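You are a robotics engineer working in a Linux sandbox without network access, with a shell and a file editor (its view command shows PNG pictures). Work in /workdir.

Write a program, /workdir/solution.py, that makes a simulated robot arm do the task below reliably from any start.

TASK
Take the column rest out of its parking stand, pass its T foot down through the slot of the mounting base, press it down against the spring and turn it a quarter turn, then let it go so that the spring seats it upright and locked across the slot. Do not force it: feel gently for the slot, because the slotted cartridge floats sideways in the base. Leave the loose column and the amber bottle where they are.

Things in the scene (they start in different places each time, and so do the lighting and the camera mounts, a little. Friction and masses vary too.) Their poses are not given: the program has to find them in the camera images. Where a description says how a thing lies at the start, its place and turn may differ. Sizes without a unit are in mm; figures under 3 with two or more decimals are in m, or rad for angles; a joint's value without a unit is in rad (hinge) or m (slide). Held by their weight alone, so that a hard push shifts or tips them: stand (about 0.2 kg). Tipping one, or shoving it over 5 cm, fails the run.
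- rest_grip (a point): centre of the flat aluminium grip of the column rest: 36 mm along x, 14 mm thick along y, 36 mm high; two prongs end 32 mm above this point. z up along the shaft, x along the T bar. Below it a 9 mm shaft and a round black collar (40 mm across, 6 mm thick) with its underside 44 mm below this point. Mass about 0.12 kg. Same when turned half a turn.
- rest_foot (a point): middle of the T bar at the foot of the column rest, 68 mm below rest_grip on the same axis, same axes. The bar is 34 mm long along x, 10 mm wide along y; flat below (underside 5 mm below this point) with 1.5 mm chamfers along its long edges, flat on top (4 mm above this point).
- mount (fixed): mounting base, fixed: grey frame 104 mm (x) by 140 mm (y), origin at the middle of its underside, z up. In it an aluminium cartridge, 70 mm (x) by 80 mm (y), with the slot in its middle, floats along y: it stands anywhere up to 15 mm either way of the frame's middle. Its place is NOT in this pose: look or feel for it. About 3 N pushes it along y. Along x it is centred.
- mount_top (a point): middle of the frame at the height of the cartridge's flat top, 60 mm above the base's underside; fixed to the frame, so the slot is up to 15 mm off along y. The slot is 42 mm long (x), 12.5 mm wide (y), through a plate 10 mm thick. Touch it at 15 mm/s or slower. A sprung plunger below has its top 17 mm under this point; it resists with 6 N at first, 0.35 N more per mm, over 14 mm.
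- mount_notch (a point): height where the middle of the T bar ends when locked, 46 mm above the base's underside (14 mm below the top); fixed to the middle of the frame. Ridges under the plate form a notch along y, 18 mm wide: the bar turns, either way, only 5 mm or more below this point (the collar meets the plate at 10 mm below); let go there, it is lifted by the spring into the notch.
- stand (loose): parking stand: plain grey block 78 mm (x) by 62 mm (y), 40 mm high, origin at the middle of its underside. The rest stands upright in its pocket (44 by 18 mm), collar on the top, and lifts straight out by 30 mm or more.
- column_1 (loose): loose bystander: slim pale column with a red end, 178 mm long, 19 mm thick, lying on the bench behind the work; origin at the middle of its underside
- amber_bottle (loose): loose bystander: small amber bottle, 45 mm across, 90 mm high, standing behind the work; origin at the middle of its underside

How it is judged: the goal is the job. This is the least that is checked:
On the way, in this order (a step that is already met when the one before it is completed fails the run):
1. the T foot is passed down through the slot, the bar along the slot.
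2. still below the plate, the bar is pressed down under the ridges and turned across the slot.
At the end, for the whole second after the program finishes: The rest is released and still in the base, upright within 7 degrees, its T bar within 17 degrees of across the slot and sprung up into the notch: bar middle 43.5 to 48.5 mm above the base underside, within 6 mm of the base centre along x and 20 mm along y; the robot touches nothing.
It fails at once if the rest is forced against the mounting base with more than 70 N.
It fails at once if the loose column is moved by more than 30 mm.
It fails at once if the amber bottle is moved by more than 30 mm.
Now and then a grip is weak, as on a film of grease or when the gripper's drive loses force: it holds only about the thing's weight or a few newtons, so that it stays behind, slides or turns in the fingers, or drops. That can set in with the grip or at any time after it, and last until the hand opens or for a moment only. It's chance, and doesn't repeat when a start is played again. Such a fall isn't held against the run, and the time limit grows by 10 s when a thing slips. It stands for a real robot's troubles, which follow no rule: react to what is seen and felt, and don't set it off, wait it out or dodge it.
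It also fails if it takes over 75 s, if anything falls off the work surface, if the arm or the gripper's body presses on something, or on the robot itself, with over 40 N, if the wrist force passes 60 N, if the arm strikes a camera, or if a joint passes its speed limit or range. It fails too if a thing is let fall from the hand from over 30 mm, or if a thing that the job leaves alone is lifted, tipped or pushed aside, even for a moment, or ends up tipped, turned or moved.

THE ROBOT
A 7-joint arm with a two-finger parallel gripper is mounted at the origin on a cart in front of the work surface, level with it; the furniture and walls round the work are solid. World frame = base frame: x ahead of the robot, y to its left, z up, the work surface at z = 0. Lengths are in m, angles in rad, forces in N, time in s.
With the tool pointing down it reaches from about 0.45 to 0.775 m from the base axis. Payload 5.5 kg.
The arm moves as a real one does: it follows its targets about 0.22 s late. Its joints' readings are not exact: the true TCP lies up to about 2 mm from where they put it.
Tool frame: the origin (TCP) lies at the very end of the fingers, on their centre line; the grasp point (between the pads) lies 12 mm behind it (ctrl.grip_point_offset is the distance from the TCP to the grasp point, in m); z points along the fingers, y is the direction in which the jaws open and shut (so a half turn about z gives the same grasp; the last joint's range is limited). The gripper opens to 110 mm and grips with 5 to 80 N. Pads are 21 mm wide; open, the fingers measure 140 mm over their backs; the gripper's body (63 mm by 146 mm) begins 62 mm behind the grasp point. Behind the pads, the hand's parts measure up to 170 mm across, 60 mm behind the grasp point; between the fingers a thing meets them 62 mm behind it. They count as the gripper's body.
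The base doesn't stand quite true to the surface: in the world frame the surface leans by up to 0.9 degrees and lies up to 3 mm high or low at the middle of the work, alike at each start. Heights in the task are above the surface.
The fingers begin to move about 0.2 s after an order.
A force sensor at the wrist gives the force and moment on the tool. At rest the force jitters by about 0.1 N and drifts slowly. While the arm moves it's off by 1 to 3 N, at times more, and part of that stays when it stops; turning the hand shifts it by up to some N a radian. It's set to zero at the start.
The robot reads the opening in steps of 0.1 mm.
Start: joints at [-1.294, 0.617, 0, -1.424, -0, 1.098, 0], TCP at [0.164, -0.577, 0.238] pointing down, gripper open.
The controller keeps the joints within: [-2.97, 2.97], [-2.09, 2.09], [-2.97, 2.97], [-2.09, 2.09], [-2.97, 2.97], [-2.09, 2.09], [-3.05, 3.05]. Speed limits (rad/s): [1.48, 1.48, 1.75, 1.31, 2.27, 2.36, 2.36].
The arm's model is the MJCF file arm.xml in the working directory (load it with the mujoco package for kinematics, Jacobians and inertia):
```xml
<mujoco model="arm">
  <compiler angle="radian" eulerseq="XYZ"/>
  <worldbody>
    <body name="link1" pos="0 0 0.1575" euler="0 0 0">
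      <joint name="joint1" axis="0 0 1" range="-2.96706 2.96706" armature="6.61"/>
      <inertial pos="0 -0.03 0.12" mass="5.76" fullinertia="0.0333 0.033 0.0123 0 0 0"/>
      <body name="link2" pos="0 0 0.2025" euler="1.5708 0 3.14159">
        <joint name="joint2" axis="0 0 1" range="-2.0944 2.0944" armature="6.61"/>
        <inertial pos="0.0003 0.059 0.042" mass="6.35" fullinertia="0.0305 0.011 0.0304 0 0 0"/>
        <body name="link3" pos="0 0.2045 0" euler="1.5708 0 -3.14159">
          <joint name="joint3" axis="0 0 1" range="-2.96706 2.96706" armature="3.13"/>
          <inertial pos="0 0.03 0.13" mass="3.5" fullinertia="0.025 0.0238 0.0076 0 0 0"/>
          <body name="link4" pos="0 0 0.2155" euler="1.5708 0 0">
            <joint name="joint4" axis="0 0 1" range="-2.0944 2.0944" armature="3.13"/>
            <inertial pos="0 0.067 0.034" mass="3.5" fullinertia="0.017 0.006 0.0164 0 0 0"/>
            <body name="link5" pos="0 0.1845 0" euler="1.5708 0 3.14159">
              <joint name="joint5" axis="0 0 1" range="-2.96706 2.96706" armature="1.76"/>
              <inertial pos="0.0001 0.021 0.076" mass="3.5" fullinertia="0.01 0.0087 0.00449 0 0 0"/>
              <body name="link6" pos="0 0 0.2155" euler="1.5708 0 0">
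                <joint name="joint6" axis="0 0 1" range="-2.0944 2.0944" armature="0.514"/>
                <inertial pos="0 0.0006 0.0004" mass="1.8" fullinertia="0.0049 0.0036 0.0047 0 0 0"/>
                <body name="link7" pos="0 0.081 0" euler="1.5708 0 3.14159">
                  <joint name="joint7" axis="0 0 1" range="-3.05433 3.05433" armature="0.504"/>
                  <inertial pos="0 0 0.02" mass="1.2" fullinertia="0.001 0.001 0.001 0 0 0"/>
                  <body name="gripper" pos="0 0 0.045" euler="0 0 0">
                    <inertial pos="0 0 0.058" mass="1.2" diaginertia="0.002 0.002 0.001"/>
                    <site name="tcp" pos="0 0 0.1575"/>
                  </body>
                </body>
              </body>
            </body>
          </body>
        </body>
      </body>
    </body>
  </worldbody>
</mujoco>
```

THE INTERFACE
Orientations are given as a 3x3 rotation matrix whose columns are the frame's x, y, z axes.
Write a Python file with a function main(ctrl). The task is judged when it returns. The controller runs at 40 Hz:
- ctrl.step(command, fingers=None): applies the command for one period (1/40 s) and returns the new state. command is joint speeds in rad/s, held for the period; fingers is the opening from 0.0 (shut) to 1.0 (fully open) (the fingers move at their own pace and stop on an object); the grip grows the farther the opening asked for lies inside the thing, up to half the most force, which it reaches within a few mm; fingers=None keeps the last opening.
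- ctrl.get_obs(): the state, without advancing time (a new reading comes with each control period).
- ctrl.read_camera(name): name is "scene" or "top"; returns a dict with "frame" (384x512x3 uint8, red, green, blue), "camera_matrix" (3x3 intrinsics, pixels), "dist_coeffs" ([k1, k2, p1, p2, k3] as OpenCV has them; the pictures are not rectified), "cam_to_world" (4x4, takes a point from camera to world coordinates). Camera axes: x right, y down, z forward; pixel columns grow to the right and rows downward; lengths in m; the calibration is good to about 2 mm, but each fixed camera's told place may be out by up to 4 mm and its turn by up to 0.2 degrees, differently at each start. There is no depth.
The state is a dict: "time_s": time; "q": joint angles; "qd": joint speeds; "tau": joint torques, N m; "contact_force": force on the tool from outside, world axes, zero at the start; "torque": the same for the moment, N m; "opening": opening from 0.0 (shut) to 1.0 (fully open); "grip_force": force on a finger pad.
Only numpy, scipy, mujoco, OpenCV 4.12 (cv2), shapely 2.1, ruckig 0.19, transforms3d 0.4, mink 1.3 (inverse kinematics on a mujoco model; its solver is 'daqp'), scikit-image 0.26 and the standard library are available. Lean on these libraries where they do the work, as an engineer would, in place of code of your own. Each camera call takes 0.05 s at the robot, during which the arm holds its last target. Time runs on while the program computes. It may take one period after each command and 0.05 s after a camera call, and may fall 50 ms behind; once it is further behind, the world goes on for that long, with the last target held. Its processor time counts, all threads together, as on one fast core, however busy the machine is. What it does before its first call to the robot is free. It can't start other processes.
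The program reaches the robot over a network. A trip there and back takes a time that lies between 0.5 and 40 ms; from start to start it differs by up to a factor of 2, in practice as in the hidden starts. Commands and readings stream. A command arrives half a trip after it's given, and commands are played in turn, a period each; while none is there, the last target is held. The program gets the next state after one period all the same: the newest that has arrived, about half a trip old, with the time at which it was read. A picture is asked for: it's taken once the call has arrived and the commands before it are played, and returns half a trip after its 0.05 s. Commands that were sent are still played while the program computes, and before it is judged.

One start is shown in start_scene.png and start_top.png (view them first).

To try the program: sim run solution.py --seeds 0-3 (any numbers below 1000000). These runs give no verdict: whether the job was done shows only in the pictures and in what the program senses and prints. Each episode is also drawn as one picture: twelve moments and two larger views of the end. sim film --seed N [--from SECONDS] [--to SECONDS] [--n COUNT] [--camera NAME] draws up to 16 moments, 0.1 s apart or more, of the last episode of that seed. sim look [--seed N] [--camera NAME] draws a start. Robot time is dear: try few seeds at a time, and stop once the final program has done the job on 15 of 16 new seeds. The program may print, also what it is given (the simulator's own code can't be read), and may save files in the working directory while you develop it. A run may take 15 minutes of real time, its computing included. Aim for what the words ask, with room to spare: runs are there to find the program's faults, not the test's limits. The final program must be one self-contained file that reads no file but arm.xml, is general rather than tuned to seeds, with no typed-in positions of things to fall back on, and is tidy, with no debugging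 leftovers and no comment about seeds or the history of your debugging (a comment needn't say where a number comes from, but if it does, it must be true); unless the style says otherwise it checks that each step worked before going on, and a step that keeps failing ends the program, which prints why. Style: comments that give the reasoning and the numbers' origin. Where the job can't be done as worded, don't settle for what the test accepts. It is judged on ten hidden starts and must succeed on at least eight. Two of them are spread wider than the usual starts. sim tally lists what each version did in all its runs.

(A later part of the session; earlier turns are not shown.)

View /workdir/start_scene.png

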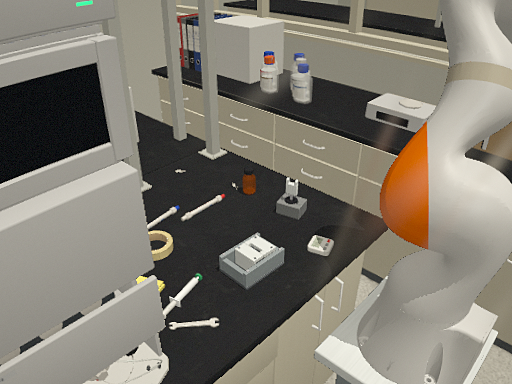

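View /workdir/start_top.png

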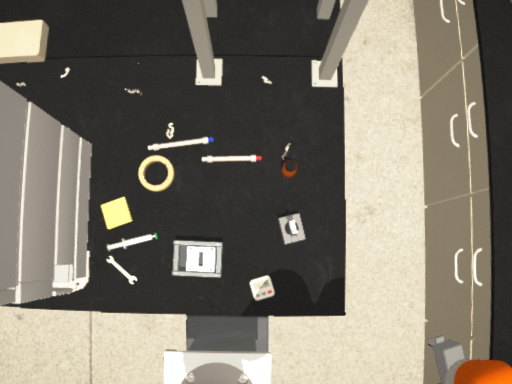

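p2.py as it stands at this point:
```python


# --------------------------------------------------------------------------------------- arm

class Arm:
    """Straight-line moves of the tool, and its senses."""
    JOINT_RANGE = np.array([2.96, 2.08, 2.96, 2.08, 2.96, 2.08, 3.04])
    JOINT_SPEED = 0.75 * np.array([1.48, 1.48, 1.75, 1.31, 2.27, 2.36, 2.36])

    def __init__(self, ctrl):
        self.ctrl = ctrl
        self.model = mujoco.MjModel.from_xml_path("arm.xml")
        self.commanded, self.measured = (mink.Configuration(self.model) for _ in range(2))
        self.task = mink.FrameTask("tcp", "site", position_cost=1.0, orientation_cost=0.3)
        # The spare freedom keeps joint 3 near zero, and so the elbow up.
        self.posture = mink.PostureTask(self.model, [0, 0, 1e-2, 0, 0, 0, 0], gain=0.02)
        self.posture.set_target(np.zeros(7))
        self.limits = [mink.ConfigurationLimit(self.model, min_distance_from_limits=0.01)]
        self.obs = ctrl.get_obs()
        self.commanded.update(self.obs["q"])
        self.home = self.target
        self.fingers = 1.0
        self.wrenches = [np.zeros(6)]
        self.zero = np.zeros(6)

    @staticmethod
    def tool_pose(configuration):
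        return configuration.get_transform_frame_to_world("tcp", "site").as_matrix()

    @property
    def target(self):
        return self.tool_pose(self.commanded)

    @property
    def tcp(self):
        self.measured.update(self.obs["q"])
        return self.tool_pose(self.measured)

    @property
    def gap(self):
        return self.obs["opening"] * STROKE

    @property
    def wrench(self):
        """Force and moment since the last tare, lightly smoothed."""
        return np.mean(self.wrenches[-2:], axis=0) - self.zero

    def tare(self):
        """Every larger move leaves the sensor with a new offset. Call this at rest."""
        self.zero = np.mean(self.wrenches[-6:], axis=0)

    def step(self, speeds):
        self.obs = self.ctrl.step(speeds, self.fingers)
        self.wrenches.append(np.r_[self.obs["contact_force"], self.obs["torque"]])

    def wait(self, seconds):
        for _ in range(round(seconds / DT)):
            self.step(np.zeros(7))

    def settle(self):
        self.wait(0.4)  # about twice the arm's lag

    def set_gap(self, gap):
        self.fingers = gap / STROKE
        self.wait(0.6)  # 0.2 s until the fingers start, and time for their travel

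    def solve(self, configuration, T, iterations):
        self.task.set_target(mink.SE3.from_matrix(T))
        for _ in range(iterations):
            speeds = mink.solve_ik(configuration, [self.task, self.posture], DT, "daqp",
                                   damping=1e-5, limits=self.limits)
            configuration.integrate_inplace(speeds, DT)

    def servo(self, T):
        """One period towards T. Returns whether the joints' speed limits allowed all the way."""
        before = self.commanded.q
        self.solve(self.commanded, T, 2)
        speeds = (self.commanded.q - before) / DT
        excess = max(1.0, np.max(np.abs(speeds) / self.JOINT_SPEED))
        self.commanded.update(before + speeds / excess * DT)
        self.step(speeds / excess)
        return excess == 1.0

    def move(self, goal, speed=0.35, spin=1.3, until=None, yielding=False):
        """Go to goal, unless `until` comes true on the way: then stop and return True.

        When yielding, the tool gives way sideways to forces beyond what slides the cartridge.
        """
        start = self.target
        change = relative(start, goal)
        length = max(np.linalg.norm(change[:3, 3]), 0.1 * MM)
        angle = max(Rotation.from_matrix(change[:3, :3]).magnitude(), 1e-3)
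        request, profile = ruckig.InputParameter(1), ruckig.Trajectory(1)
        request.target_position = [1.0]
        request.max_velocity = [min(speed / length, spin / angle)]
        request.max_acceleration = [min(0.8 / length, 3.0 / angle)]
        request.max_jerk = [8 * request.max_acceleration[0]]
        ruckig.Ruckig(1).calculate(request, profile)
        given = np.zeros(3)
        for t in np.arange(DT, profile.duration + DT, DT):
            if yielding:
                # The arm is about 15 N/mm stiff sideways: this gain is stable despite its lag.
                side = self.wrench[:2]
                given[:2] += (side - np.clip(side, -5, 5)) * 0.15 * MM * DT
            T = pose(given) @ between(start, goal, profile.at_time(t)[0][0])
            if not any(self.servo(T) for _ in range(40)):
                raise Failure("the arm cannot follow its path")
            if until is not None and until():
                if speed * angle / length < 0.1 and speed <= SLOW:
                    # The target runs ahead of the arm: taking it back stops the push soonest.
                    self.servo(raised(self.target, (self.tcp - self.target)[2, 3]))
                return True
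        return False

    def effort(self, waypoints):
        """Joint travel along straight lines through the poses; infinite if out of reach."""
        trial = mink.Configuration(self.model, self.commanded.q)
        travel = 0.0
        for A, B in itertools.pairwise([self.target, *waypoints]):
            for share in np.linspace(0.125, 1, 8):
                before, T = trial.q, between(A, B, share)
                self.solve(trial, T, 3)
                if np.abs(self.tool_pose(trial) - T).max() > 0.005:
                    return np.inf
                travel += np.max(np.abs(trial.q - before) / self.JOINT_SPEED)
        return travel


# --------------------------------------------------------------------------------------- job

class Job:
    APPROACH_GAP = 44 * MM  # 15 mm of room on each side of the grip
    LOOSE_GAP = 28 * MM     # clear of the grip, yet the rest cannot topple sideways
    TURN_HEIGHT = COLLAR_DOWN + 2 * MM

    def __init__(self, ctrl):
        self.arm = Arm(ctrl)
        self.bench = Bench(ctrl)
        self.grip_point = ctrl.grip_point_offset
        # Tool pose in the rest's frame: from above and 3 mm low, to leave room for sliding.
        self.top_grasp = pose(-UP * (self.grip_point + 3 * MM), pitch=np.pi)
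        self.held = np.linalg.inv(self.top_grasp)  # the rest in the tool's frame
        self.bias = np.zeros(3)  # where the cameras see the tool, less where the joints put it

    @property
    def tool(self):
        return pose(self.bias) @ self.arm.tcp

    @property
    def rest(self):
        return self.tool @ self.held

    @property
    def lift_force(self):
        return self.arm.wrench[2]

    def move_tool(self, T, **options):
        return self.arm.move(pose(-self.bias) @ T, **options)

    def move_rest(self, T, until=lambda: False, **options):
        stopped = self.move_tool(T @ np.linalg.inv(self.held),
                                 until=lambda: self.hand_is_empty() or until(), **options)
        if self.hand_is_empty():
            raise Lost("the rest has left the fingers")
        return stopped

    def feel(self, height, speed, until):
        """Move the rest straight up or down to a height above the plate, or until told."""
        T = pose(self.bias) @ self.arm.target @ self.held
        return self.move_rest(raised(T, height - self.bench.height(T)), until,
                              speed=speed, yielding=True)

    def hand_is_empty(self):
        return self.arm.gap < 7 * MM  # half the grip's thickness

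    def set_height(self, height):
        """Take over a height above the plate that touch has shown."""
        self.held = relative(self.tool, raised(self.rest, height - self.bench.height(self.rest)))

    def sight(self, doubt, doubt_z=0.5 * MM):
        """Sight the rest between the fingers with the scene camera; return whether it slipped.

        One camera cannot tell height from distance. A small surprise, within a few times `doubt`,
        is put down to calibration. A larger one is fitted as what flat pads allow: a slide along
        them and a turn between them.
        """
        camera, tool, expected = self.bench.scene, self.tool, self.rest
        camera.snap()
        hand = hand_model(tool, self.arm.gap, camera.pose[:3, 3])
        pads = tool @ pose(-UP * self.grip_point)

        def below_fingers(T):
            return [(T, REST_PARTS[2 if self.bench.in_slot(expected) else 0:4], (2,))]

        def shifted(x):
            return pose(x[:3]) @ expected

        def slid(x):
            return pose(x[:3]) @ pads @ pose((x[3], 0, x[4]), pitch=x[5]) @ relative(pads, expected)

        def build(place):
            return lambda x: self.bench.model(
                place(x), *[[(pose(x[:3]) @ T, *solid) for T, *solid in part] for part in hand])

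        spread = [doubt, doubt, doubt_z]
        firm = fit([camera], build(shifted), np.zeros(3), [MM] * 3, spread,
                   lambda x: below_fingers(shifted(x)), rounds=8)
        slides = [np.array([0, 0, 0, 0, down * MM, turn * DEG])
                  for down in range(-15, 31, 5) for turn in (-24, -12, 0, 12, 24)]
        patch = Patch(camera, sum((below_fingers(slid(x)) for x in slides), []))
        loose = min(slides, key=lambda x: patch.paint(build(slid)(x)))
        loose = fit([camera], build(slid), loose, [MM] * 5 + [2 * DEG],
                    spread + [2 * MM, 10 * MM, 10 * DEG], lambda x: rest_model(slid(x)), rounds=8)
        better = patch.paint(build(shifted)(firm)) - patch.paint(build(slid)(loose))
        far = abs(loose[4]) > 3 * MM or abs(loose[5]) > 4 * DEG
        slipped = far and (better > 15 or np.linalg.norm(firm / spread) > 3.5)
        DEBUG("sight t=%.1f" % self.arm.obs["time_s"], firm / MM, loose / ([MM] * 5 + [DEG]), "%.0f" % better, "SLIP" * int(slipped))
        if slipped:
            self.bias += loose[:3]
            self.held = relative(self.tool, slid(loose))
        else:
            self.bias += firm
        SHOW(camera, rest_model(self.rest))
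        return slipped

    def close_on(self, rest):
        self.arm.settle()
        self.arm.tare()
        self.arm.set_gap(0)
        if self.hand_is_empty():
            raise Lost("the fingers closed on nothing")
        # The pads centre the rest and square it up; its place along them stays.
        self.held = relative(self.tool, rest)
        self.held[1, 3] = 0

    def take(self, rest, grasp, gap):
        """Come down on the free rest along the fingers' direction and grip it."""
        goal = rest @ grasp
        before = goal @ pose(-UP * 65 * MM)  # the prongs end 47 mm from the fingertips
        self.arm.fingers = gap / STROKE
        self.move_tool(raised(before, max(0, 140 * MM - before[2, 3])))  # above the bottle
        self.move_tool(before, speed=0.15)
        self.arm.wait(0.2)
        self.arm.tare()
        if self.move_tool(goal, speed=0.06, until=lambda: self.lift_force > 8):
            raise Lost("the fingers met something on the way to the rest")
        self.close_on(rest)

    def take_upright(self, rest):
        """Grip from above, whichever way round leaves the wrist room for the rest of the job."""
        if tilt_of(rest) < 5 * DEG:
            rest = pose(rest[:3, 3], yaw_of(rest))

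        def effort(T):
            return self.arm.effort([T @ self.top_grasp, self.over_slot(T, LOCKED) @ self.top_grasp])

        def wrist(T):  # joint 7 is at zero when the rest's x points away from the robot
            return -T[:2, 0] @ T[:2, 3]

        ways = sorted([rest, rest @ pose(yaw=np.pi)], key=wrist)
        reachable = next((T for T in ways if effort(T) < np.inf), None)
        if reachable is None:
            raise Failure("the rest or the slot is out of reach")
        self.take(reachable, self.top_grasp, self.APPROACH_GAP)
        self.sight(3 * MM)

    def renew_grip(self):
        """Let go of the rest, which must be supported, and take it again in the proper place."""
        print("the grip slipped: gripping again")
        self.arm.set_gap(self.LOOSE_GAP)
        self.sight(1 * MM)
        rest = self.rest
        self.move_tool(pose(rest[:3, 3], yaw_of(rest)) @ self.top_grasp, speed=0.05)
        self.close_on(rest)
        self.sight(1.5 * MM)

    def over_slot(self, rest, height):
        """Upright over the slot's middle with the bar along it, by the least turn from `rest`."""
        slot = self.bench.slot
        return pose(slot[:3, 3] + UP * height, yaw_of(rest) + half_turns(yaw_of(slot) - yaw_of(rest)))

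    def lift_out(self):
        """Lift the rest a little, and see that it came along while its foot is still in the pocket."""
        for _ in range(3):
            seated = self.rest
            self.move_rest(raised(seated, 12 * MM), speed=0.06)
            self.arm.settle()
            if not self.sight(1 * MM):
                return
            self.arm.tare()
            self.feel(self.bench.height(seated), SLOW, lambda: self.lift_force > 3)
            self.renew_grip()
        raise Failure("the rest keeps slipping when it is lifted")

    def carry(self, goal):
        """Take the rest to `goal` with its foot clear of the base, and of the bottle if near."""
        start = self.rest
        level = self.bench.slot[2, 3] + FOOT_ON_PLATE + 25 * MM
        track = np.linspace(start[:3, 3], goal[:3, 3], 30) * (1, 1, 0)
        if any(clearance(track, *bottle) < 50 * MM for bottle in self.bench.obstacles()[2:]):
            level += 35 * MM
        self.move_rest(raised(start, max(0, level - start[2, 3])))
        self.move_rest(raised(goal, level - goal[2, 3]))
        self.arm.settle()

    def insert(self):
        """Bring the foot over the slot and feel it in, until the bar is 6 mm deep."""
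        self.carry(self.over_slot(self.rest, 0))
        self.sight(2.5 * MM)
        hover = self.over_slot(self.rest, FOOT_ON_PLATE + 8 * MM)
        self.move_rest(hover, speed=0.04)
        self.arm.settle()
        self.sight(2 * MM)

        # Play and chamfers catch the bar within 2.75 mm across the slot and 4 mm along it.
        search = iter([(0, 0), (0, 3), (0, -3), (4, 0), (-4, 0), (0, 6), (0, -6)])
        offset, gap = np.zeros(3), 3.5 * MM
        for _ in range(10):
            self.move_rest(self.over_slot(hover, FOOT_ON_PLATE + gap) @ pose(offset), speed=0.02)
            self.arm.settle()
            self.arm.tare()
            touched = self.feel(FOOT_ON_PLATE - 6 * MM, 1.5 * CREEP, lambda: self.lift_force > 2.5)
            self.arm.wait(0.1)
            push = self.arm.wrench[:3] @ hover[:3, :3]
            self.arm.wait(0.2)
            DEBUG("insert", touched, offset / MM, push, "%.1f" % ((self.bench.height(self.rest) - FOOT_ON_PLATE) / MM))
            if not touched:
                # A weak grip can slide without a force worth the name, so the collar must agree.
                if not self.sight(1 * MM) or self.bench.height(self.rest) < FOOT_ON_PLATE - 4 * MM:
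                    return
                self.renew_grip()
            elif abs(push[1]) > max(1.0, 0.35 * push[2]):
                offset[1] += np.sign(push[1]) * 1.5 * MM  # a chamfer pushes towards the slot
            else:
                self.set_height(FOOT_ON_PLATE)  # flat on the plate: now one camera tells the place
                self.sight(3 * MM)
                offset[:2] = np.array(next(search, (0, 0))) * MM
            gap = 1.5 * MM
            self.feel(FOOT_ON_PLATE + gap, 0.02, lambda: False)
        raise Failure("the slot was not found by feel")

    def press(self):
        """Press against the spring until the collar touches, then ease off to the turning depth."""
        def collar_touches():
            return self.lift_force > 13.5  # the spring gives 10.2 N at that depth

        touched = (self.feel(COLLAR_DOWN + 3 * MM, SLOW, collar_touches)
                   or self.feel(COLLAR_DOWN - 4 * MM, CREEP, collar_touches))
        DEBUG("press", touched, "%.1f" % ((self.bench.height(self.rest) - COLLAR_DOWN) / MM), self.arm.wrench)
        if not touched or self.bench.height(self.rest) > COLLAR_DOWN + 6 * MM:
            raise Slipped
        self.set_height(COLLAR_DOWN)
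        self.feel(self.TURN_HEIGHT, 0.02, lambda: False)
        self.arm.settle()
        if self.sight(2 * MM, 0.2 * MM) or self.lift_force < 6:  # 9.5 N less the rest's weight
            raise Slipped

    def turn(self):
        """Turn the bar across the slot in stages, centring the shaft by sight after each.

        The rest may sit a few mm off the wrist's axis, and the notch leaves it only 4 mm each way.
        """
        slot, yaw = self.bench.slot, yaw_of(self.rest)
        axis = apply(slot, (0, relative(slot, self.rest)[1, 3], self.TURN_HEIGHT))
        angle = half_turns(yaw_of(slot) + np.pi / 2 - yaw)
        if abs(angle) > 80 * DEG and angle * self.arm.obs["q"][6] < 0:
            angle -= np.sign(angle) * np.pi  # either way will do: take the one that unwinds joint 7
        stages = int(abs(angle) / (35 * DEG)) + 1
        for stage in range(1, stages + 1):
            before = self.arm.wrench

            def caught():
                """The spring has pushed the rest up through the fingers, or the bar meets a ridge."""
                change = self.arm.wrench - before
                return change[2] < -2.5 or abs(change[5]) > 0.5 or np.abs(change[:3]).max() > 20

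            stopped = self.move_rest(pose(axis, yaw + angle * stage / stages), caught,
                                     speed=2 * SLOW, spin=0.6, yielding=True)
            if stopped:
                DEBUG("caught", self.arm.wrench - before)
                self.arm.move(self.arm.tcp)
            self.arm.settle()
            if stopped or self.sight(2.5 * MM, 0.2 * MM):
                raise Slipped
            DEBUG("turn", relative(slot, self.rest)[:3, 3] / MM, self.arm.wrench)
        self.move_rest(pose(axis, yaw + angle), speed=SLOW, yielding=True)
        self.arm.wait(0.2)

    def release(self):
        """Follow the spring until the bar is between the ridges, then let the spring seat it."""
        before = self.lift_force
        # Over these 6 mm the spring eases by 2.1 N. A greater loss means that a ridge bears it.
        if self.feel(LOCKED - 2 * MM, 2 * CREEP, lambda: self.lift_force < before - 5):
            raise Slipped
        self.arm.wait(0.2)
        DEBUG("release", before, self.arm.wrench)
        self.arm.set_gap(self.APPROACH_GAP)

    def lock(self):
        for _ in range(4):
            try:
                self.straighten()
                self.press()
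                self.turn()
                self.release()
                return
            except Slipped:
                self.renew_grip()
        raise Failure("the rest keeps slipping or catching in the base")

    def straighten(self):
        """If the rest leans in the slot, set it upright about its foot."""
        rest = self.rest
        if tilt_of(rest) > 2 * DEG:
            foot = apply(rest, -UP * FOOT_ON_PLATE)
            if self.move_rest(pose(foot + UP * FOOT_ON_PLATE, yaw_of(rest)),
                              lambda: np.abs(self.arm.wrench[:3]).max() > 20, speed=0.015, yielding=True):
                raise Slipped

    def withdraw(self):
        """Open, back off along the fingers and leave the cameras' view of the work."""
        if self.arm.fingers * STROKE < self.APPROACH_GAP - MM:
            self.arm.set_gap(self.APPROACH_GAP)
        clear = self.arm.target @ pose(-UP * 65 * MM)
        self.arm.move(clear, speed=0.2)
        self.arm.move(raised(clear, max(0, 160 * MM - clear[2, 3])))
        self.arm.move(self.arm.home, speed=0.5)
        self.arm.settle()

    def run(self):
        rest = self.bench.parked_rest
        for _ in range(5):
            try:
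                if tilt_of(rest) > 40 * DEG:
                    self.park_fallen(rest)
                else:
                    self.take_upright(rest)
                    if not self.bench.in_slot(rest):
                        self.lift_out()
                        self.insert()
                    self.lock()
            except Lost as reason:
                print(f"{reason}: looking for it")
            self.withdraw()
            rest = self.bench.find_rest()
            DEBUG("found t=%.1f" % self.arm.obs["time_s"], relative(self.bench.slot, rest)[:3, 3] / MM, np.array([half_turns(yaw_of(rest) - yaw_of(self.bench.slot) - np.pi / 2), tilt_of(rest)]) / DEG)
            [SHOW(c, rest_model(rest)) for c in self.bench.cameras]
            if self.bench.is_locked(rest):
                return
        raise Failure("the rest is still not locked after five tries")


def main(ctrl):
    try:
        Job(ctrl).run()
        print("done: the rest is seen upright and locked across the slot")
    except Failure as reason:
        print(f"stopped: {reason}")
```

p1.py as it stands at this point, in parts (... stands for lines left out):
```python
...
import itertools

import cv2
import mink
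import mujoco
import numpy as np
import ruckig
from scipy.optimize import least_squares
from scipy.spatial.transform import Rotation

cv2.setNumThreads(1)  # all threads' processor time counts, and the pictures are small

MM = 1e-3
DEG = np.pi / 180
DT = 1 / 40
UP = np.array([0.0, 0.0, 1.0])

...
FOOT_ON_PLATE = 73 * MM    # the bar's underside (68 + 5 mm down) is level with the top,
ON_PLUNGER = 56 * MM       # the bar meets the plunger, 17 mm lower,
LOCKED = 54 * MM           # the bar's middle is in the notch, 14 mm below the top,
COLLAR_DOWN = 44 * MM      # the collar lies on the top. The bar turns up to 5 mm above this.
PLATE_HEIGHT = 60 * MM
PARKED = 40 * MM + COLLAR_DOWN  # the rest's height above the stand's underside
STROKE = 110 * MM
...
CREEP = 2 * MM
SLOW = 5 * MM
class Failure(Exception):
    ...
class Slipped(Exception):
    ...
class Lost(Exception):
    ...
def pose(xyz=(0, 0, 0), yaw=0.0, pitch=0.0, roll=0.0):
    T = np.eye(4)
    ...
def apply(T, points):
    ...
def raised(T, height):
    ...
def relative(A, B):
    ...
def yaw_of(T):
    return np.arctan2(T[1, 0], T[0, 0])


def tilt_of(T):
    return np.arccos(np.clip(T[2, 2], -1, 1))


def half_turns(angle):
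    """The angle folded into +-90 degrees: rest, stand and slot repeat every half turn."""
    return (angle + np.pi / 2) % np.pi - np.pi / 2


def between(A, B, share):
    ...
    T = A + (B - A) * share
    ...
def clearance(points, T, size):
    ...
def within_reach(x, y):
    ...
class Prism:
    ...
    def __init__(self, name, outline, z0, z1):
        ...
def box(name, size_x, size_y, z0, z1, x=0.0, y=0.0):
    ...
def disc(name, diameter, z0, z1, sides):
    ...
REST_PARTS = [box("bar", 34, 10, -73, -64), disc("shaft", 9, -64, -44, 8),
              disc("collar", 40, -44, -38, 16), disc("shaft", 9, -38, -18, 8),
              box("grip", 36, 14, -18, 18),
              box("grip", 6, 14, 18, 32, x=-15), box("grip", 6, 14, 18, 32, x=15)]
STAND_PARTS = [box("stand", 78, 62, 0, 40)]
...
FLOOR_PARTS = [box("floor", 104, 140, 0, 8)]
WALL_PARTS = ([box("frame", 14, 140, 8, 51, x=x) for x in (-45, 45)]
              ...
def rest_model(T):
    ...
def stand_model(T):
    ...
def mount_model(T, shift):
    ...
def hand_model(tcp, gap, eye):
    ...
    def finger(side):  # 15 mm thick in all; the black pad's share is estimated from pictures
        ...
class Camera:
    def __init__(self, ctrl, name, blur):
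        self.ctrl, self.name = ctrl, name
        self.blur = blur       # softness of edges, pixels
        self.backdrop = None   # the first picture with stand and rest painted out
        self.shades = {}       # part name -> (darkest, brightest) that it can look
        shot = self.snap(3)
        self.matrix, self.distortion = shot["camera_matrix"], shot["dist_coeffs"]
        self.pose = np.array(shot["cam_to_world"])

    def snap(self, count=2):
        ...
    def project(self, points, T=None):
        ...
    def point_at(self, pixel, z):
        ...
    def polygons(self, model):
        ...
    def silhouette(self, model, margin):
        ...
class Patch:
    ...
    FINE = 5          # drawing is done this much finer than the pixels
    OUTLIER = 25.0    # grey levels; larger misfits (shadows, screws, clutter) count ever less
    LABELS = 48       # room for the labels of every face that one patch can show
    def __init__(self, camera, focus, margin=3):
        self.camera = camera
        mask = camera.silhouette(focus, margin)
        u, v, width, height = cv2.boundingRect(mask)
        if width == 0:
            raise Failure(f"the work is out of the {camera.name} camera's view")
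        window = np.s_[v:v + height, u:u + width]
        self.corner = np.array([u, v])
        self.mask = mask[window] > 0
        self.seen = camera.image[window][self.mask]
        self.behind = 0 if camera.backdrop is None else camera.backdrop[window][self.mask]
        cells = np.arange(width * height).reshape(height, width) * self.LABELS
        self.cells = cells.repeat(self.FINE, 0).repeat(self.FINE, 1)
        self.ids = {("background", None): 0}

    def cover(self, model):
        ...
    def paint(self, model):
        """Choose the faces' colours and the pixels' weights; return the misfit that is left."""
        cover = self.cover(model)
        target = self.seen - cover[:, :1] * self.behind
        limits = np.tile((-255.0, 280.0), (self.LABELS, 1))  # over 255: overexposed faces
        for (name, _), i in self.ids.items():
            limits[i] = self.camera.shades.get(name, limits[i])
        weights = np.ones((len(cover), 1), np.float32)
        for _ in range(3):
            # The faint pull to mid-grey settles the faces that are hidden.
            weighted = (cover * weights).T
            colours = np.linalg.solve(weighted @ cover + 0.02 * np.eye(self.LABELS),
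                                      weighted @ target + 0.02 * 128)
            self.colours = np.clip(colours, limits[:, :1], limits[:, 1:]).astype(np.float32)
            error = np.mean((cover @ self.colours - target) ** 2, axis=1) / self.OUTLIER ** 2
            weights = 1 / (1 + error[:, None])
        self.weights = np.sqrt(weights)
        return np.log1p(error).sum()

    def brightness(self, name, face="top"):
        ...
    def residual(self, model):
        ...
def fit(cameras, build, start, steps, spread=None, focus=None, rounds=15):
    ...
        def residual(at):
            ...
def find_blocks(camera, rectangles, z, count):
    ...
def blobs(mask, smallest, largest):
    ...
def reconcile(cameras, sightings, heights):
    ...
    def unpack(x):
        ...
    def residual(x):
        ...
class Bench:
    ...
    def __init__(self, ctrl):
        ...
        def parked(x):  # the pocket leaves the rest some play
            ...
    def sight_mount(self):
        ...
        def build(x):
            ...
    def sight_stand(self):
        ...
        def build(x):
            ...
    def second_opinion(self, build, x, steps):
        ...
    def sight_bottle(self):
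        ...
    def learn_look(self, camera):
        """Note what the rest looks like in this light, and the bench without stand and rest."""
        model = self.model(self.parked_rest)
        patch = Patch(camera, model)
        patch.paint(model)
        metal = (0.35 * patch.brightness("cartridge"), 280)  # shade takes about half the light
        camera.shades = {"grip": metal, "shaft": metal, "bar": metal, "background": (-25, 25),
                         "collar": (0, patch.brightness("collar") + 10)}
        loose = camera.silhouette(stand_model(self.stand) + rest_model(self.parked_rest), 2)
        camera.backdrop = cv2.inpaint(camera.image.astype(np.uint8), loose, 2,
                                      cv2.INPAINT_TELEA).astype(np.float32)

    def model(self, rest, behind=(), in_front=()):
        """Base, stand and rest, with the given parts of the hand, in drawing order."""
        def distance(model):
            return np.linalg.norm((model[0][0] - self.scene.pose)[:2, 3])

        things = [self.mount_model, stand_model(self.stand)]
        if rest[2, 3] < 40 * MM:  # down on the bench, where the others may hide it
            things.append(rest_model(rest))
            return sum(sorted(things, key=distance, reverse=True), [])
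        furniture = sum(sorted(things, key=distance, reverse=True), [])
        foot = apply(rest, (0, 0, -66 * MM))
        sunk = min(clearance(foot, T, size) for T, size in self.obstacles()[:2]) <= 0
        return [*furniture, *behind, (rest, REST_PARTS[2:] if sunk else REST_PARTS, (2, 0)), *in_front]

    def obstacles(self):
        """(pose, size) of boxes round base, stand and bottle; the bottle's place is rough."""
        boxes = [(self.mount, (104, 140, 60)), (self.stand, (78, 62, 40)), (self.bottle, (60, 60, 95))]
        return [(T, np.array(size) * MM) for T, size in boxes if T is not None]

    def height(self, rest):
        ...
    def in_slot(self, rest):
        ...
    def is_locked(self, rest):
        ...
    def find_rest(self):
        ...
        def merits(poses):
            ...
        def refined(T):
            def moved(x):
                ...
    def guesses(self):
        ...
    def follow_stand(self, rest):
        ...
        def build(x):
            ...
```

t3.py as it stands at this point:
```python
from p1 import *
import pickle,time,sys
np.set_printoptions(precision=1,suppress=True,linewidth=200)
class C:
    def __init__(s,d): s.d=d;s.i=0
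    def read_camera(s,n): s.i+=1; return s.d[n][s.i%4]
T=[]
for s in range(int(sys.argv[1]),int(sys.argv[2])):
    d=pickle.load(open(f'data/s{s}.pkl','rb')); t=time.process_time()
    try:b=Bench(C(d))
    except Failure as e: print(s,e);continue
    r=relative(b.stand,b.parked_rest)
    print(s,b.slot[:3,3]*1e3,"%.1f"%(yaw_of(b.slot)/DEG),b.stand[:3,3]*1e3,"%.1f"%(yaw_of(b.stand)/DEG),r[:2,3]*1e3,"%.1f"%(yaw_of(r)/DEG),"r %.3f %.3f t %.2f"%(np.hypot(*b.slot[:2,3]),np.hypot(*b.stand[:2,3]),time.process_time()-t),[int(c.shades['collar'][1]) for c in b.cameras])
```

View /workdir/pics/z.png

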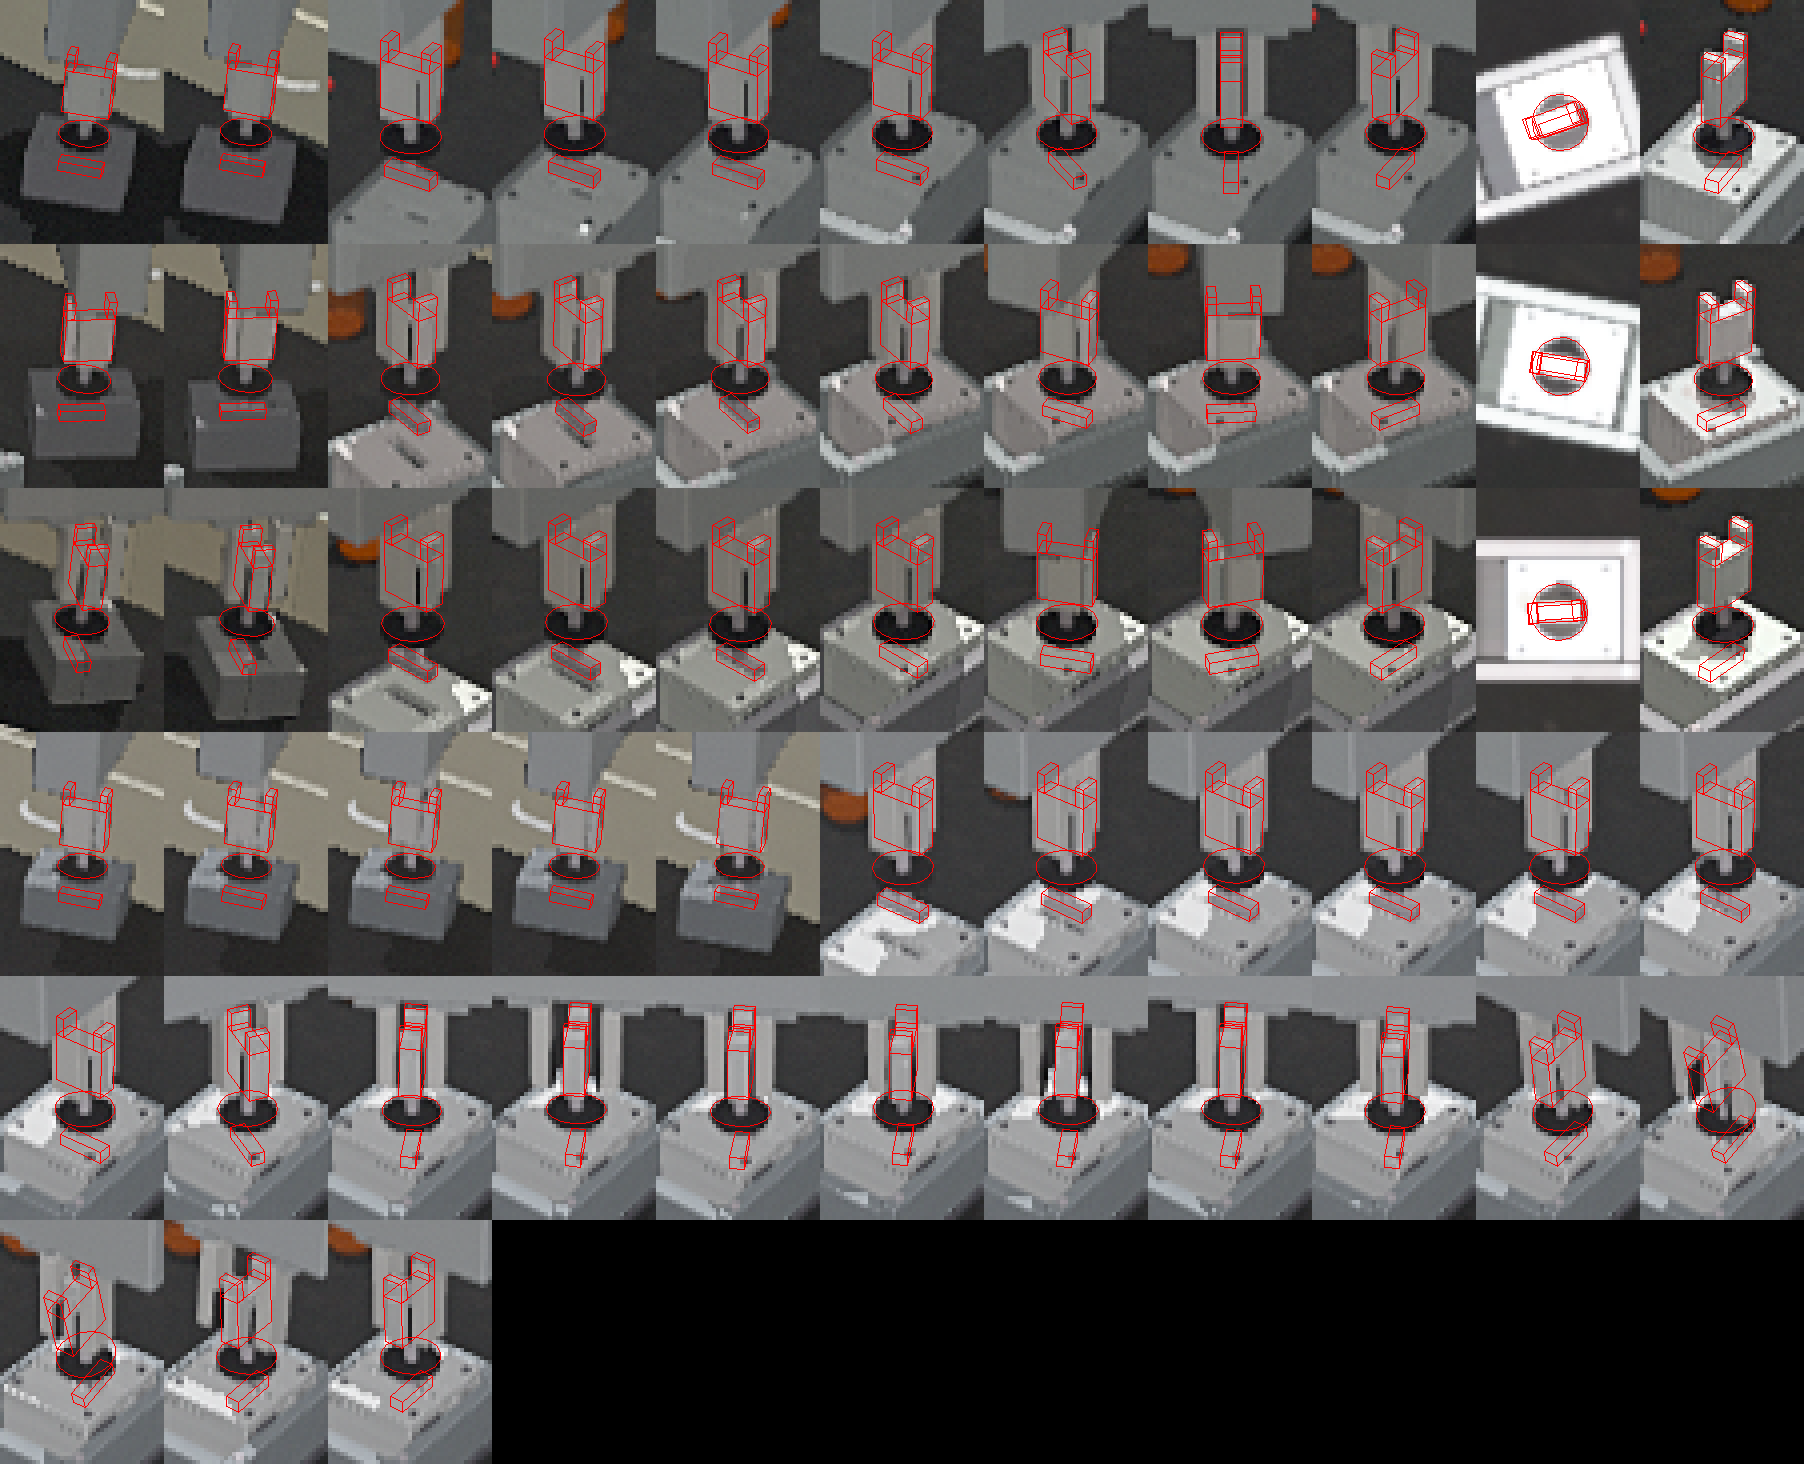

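```bash
cd /workdir; python - <<'E'
s=open('p2.py').read()
def rep(a,b):
    global s
    assert s.count(a)==1,a
    s=s.replace(a,b)
def between(a,b,new):
    global s
    s=s[:s.index(a)]+new+s[s.index(b):]
rep("    JOINT_RANGE = np.array([2.96, 2.08, 2.96, 2.08, 2.96, 2.08, 3.04])\n","")
rep("if speed * angle / length < 0.1 and speed <= SLOW:","if speed <= SLOW:")
between("    def sight(self","    def close_on",'''    def sight(self, doubt, may_slide=True):
        """Sight the rest between the fingers with the scene camera; return whether it slipped.

        One camera cannot tell height from distance. A small surprise, of about `doubt`, is put
        down to calibration. A larger one is fitted as what flat pads allow: a slide along them
        and a turn between them. The turn can be judged only while the bar is in sight.
        """
        bench, camera, tool, expected = self.bench, self.bench.scene, self.tool, self.rest
        camera.snap()
        # The hand's shadow crosses the plate: dimming all to the shade's level hides its edge.
        camera.image = np.minimum(camera.image, camera.shade)
        hand = hand_model(tool, self.arm.gap, camera.pose[:3, 3])
        pads = tool @ pose(-UP * self.grip_point)
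        bar_shows = not bench.foot_is_sunk(raised(expected, -5 * MM))

        def place(x):  # x: the calibration's error (3), the slide along the pads (2), the turn
            return pose(x[:3]) @ pads @ pose((x[3], 0, x[4]), pitch=x[5]) @ relative(pads, expected)

        def build(x):
            return bench.model(place(x), *[[(pose(x[:3]) @ T, *solid) for T, *solid in part]
                                           for part in hand])

        def below_fingers(x):
            return [(place(x), REST_PARTS[0 if bar_shows else 2:4], (2,))]

        def firm(error):
            return np.r_[error, 0, 0, 0]

        spread = [doubt, doubt, 0.4 * MM]
        best = firm(fit([camera], lambda e: build(firm(e)), np.zeros(3), [MM] * 3, spread,
                        lambda e: below_fingers(firm(e)), rounds=8))
        slipped = False
        DEBUG("sight t=%.1f" % self.arm.obs["time_s"], best[:3] / MM, end=" ")
        if may_slide:
            slides = [np.array([0, 0, 0, 0, down * MM, turn * DEG]) for down in range(-20, 31, 5)
                      for turn in (range(-24, 25, 12) if bar_shows else [0])]
            patch = Patch(camera, sum(map(below_fingers, slides), []))
            loose = fit([camera], build, min(slides, key=lambda x: patch.paint(build(x))),
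                        [MM] * 5 + [2 * DEG],
                        spread + [2 * MM, 10 * MM, (10 if bar_shows else 0.01) * DEG],
                        lambda x: rest_model(place(x)), rounds=8)
            gain = patch.paint(build(best)) - patch.paint(build(loose))
            # A firm grip was seen to give fitted slides of up to about 2 mm and 2 degrees.
            far = abs(loose[4]) > 3.5 * MM or abs(loose[5]) > 4 * DEG
            slipped = far and (gain > 15 or np.linalg.norm(best[:3] / spread) > 2.5)
            DEBUG(loose / ([MM] * 5 + [DEG]), "%.0f" % gain, "SLIP" * int(slipped), end="")
            if slipped:
                best = loose
        DEBUG()
        self.bias += best[:3]
        self.held = relative(self.tool, place(best))
        SHOW(camera, rest_model(self.rest))
        return slipped

''')
rep("        self.sight(3 * MM)\n\n    def renew_grip","        self.sight(3 * MM, may_slide=False)\n\n    def renew_grip")
between("    def renew_grip","    def over_slot",'''    def renew_grip(self):
        """Let go of the rest in the pocket or the slot, where it rights itself, and take it anew."""
        print("the rest did not follow the fingers: gripping again")
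        self.arm.set_gap(self.LOOSE_GAP)
        self.held = relative(self.tool, righted(self.rest))
        self.sight(0.5 * MM)
        rest = self.rest
        self.move_tool(righted(rest) @ self.top_grasp, speed=0.05)
        self.close_on(rest)
        self.sight(1.5 * MM, may_slide=False)

    def slanted_grasps(self, rest):
        """(grasp, gap) for a lying rest: the jaws level, the fingers slanting in over the prongs.

        With a slant of about 45 degrees the hand is clear of the bench both now and once the rest
        is upright.
        """
        across = int(abs(rest[2, 1]) < abs(rest[2, 0]))
        upper_side = np.eye(3)[1 - across] * np.sign(rest[2, 1 - across])
        support = min(apply(rest, part.vertices)[:, 2].min() for part in REST_PARTS)
        gap = ((36, 14)[across] + 20) * MM
        tips = list(itertools.product((-10.5 * MM, 10.5 * MM), (-gap / 2, gap / 2), [0]))
        for angle, sense in itertools.product(np.array([55, 45, 65, 75]) * DEG, (1, -1)):
            z, y = -np.cos(angle) * UP - np.sin(angle) * upper_side, sense * np.eye(3)[across]
            grasp = pose(z * self.grip_point)
            grasp[:3, :3] = np.c_[np.cross(y, z), y, z]
            lowest = apply(rest @ grasp, tips)[:, 2].min()
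            yield relative(rest, raised(rest @ grasp, max(0, support + 4 * MM - lowest))), gap

    def hand_has_room(self, T, gap):
        """Whether the hand at pose T clears the known things and stays over the open work area."""
        side = gap / 2 + 15 * MM
        outline = [(x, y, -z * MM) for x in (-11 * MM, 11 * MM)
                   for y in (-side, -gap / 2, gap / 2, side) for z in range(0, 75, 15)]
        outline += list(np.array(list(itertools.product((-32, 32), range(-85, 86, 17),
                                                        (-74, -110, -145)))) * MM)
        area = MultiPoint([(0, 0)] + [P[:2, 3] for P in (self.arm.home, self.bench.stand,
                                                         self.bench.mount)]).convex_hull
        wrist = apply(T, -UP * 0.284)  # joint 6, from arm.xml
        return (area.distance(Point(wrist[:2])) < 0.17 and
                all(clearance(apply(T, outline), *box) > 2 * MM for box in self.bench.obstacles()))

    def stand_up(self, rest):
        """Pick up the fallen rest and leave it standing in the slot; return its pose there."""
        plans = ((grasp, gap, self.bench.slot @ pose(UP * ON_PLUNGER, yaw))
                 for grasp, gap in self.slanted_grasps(rest) for yaw in (0, np.pi))
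        for grasp, gap, seat in plans:
            level = self.carrying_level(rest, seat)
            over_rest, over_seat = (raised(T, level - T[2, 3]) for T in (rest, seat))
            if (all(self.hand_has_room(T @ grasp, gap) for T in (rest, seat)) and self.arm.can_follow(
                    [T @ grasp for T in (over_rest, rest, over_rest, over_seat, seat)])):
                break
        else:
            raise Failure("the fallen rest lies where the hand cannot pick it up and right it")
        self.take(rest, grasp, gap)
        self.insert(seat)
        self.feel(ON_PLUNGER - 2 * MM, 2 * SLOW, lambda: self.lift_force > 2.5)
        self.arm.set_gap(gap)
        standing = righted(self.rest)
        self.back_off()
        return standing

''')
between("        def effort(T):","        if reachable is None",'''        def outward(T):  # joint 7 is at zero when the rest's x points away from the robot
            return T[:2, 0] @ T[:2, 3]

        ways = sorted([rest, rest @ pose(yaw=np.pi)], key=outward, reverse=True)
        reachable = next((T for T in ways if self.arm.can_follow(
            [T @ self.top_grasp, self.over_slot(T, COLLAR_DOWN) @ self.top_grasp])), None)
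''')
between("    def effort(self","# --------------------------------------------------------------------------------------- job",'''    def can_follow(self, waypoints):
        """Whether straight moves through these poses stay within the joints' ranges."""
        trial = mink.Configuration(self.model, self.commanded.q)
        for A, B in itertools.pairwise([self.target, *waypoints]):
            for share in np.linspace(0.1, 1, 10):
                T = between(A, B, share)
                self.solve(trial, T, 4)
                if np.abs(self.tool_pose(trial) - T).max() > 0.003:
                    return False
        return True


''')
between("    def carry(self","        self.sight(2.5 * MM)\n        hover",'''    def carrying_level(self, start, goal):
        """Height for the rest at which its foot clears the base, and the bottle if that is near."""
        level = self.bench.slot[2, 3] + FOOT_ON_PLATE + 25 * MM
        track = np.linspace(start[:3, 3], goal[:3, 3], 30) * (1, 1, 0)
        near = any(clearance(track, *bottle) < 50 * MM for bottle in self.bench.obstacles()[2:])
        return level + (35 * MM if near else 0)

    def insert(self, goal):
        """Carry the rest to above `goal` and feel the foot into the slot, until it is 6 mm deep."""
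        start = self.rest
        level = self.carrying_level(start, goal)
        self.move_rest(raised(start, max(0, level - start[2, 3])))
        self.move_rest(raised(goal, level - goal[2, 3]))
        self.arm.settle()
''')
rep('''            push = self.arm.wrench[:3] @ hover[:3, :3]
''','''            # Pressing on a flat face bends the arm outward: friction was measured to answer with a
            # sixth of the load. What is left sideways without that comes from a chamfer.
            outward = np.r_[hover[:2, 3], 0] / np.linalg.norm(hover[:2, 3])
            push = (self.arm.wrench[:3] + outward * self.lift_force / 6) @ hover[:3, :3]
''')
rep("max(1.0, 0.35 * push[2])","max(0.8, 0.17 * push[2])")
rep("                self.sight(3 * MM)\n","                self.sight(3 * MM, may_slide=False)\n")
rep("        if self.sight(2 * MM, 0.2 * MM) or self.lift_force < 6:  # 9.5 N less the rest's weight\n            raise Slipped\n",
"        if self.lift_force < 6 or self.sight(2 * MM):  # the spring must bear on it with about 9 N\n            raise Slipped\n")
rep('''            self.arm.settle()
            if stopped or self.sight(2.5 * MM, 0.2 * MM):
                raise Slipped
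''','''                raise Slipped
            self.arm.settle()
            self.sight(2.5 * MM, may_slide=False)
''')
between("        rest = self.rest\n        if tilt_of(rest) > 2","def main",'''        if tilt_of(self.rest) > 2 * DEG and self.move_rest(
                righted(self.rest), lambda: np.abs(self.arm.wrench[:3]).max() > 20,
                speed=2 * SLOW, yielding=True):
            raise Slipped

    def back_off(self):
        """Open if need be, draw the fingers back from the rest and rise above everything."""
        if self.arm.fingers * STROKE < self.APPROACH_GAP - MM:
            self.arm.set_gap(max(self.APPROACH_GAP, self.arm.gap + 20 * MM))
        clear = self.arm.target @ pose(-UP * 65 * MM)
        self.arm.move(clear, speed=0.2)
        self.arm.move(raised(clear, max(0, 160 * MM - clear[2, 3])))

    def run(self):
        """Do the job and return a word on how it ended."""
        rest = self.bench.parked_rest
        for _ in range(4):
            try:
                if tilt_of(rest) > 40 * DEG:
                    rest = self.stand_up(rest)
                self.take_upright(rest)
                if not self.bench.in_slot(rest):
                    self.lift_out()
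                    self.insert(self.over_slot(self.rest, FOOT_ON_PLATE))
                self.lock()
                self.back_off()
                if self.arm.obs["time_s"] > 66:  # the last look takes up to 8 s of the 75
                    return "the rest was felt to enter the notch; no time was left to look at it"
            except Lost as reason:
                print(f"{reason}: looking for it")
                self.back_off()
            self.arm.go_home()
            rest = self.bench.find_rest()
            DEBUG("found t=%.1f" % self.arm.obs["time_s"], apply(relative(self.bench.slot, rest), (0, 0, -.068)) / MM, np.array([half_turns(yaw_of(rest) - yaw_of(self.bench.slot) - np.pi / 2), tilt_of(rest)]) / DEG)
            [SHOW(c, rest_model(rest)) for c in self.bench.cameras]
            if self.bench.is_locked(rest):
                return "the rest is seen upright and locked across the slot"
        raise Failure("the rest is still not locked after four tries")


''')
rep('''        Job(ctrl).run()
        print("done: the rest is seen upright and locked across the slot")
''','''        print(f"done: {Job(ctrl).run()}")
''')
rep('''    def can_follow(''','''    def go_home(self):
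        """Back to the start, where the arm neither hides nor shades the work."""
        self.move(self.home, speed=0.5)
        self.settle()

    def can_follow(''')
open('p2.py','w').write(s)
s=open('p1.py').read()
rep("import Rotation\n","import Rotation\nfrom shapely import MultiPoint, Point\n")
rep("def half_turns",'''def righted(rest):
    """The rest set upright about its foot."""
    return pose(apply(rest, -UP * FOOT_ON_PLATE) + UP * FOOT_ON_PLATE, yaw_of(rest))


def half_turns''')
between("        foot = apply(rest, (0, 0, -66","    def obstacles",'''        parts = REST_PARTS[2:] if self.foot_is_sunk(rest) else REST_PARTS
        return [*furniture, *behind, (rest, parts, (2, 0)), *in_front]

    def foot_is_sunk(self, rest):
        """Whether the bar is mostly hidden in the slot or in the pocket."""
        foot = apply(rest, -UP * 66 * MM)
        return any(clearance(foot, T, size) < 0 for T, size in self.obstacles()[:2])

''')
rep("        self.shades = {}       # part name -> (darkest, brightest) that it can look\n","        self.limits = {}       # part name -> (darkest, brightest) that it can look\n        self.shade = None      # colour of aluminium in the shade\n")
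rep("self.camera.shades.get","self.camera.limits.get")
rep("        camera.shades = {","        camera.limits = {")
rep("        loose = camera.silhouette(",'''        eye = relative(self.mount, camera.pose)[1, 3]
        camera.shade = patch.colours[patch.ids["cartridge", 2 if eye > 0 else 0]] if camera is self.scene else None
        loose = camera.silhouette(''')
rep("        self.behind = 0 if camera.backdrop is None else camera.backdrop[window][self.mask]\n",
"""        self.behind = 0
        if camera.backdrop is not None:  # no brighter than the picture, which may have been dimmed
            self.behind = np.minimum(camera.backdrop[window][self.mask], self.seen.max(0))
""")
open('p1.py','w').write(s)
E
sed -i "s/\[int(c.shades\['collar'\]\[1\]) for c in b.cameras\]/b.scene.shade,b.scene.limits['grip'][0]\/.35,b.bottle[:2,3]*1e3/" t3.py; OPENBLAS_NUM_THREADS=1 python t3.py 0 24 | sed 's/\[.* t / /'
```

```text
0  0.65 [151.  150.7 148.1] 223.69476 [ 674.3 -226.5]
1  0.86 [152.2 153.9 141.6] 222.5118 [ 673.  -177.6]
2  0.83 [164.7 166.3 164.7] 204.03381 [ 694.3 -210.8]
3  0.86 [120.9 123.4 122. ] 222.57426 [ 706.2 -180.7]
4  0.77 [123.8 120.2 118.1] 234.05353 [ 707.5 -194. ]
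5  0.83 [114.4 115.6 110.1] 248.81738 [ 667.7 -168. ]
6  0.97 [142.7 143.3 144.2] 228.01715 [ 652.6 -181.2]
7  0.87 [109.6 111.4 109.7] 235.54958 [ 665.3 -202.4]
8  0.77 [159.9 160.5 149.1] 232.04854 [ 646.3 -206.1]
9  0.83 [129.1 126.7 125.3] 231.28914 [ 720.8 -238. ]
10  0.73 [154.6 152.8 148.5] 227.50299 [ 665.2 -223.5]
11  0.85 [186.3 186.  181.8] 206.23747 [ 635. -210.]
12  0.88 [123.5 127.2 128.5] 253.57599 [ 666.4 -191. ]
13  0.75 [136.5 141.5 140.7] 242.01447 [ 661.4 -189.6]
14  0.83 [144.2 147.8 147.2] 220.39894 [ 652.5 -147.2]
15  0.73 [114.4 111.4 111.4] 233.01872 [ 627.8 -231.5]
16  0.74 [117.8 116.2 114.7] 230.1829 [ 624.4 -169.6]
17  0.90 [148.2 146.5 138.3] 221.80835 [ 659.8 -211. ]
18  0.67 [122.1 120.3 117.8] 217.23117 [ 665.1 -180.7]
19  0.73 [133.7 135.1 133.2] 233.06819 [ 636.7 -222.6]
20  0.84 [147.5 150.  143.7] 226.79993 [ 657.8 -196.1]
21  0.66 [111.1 110.3 109.2] 231.4463 [ 629.4 -165. ]
22  0.71 [136.1 140.5 136.6] 229.1195 [ 662.7 -191.3]
23  0.69 [201.5 197.1 190.7] 209.88841 [ 681.  -177.1]
```

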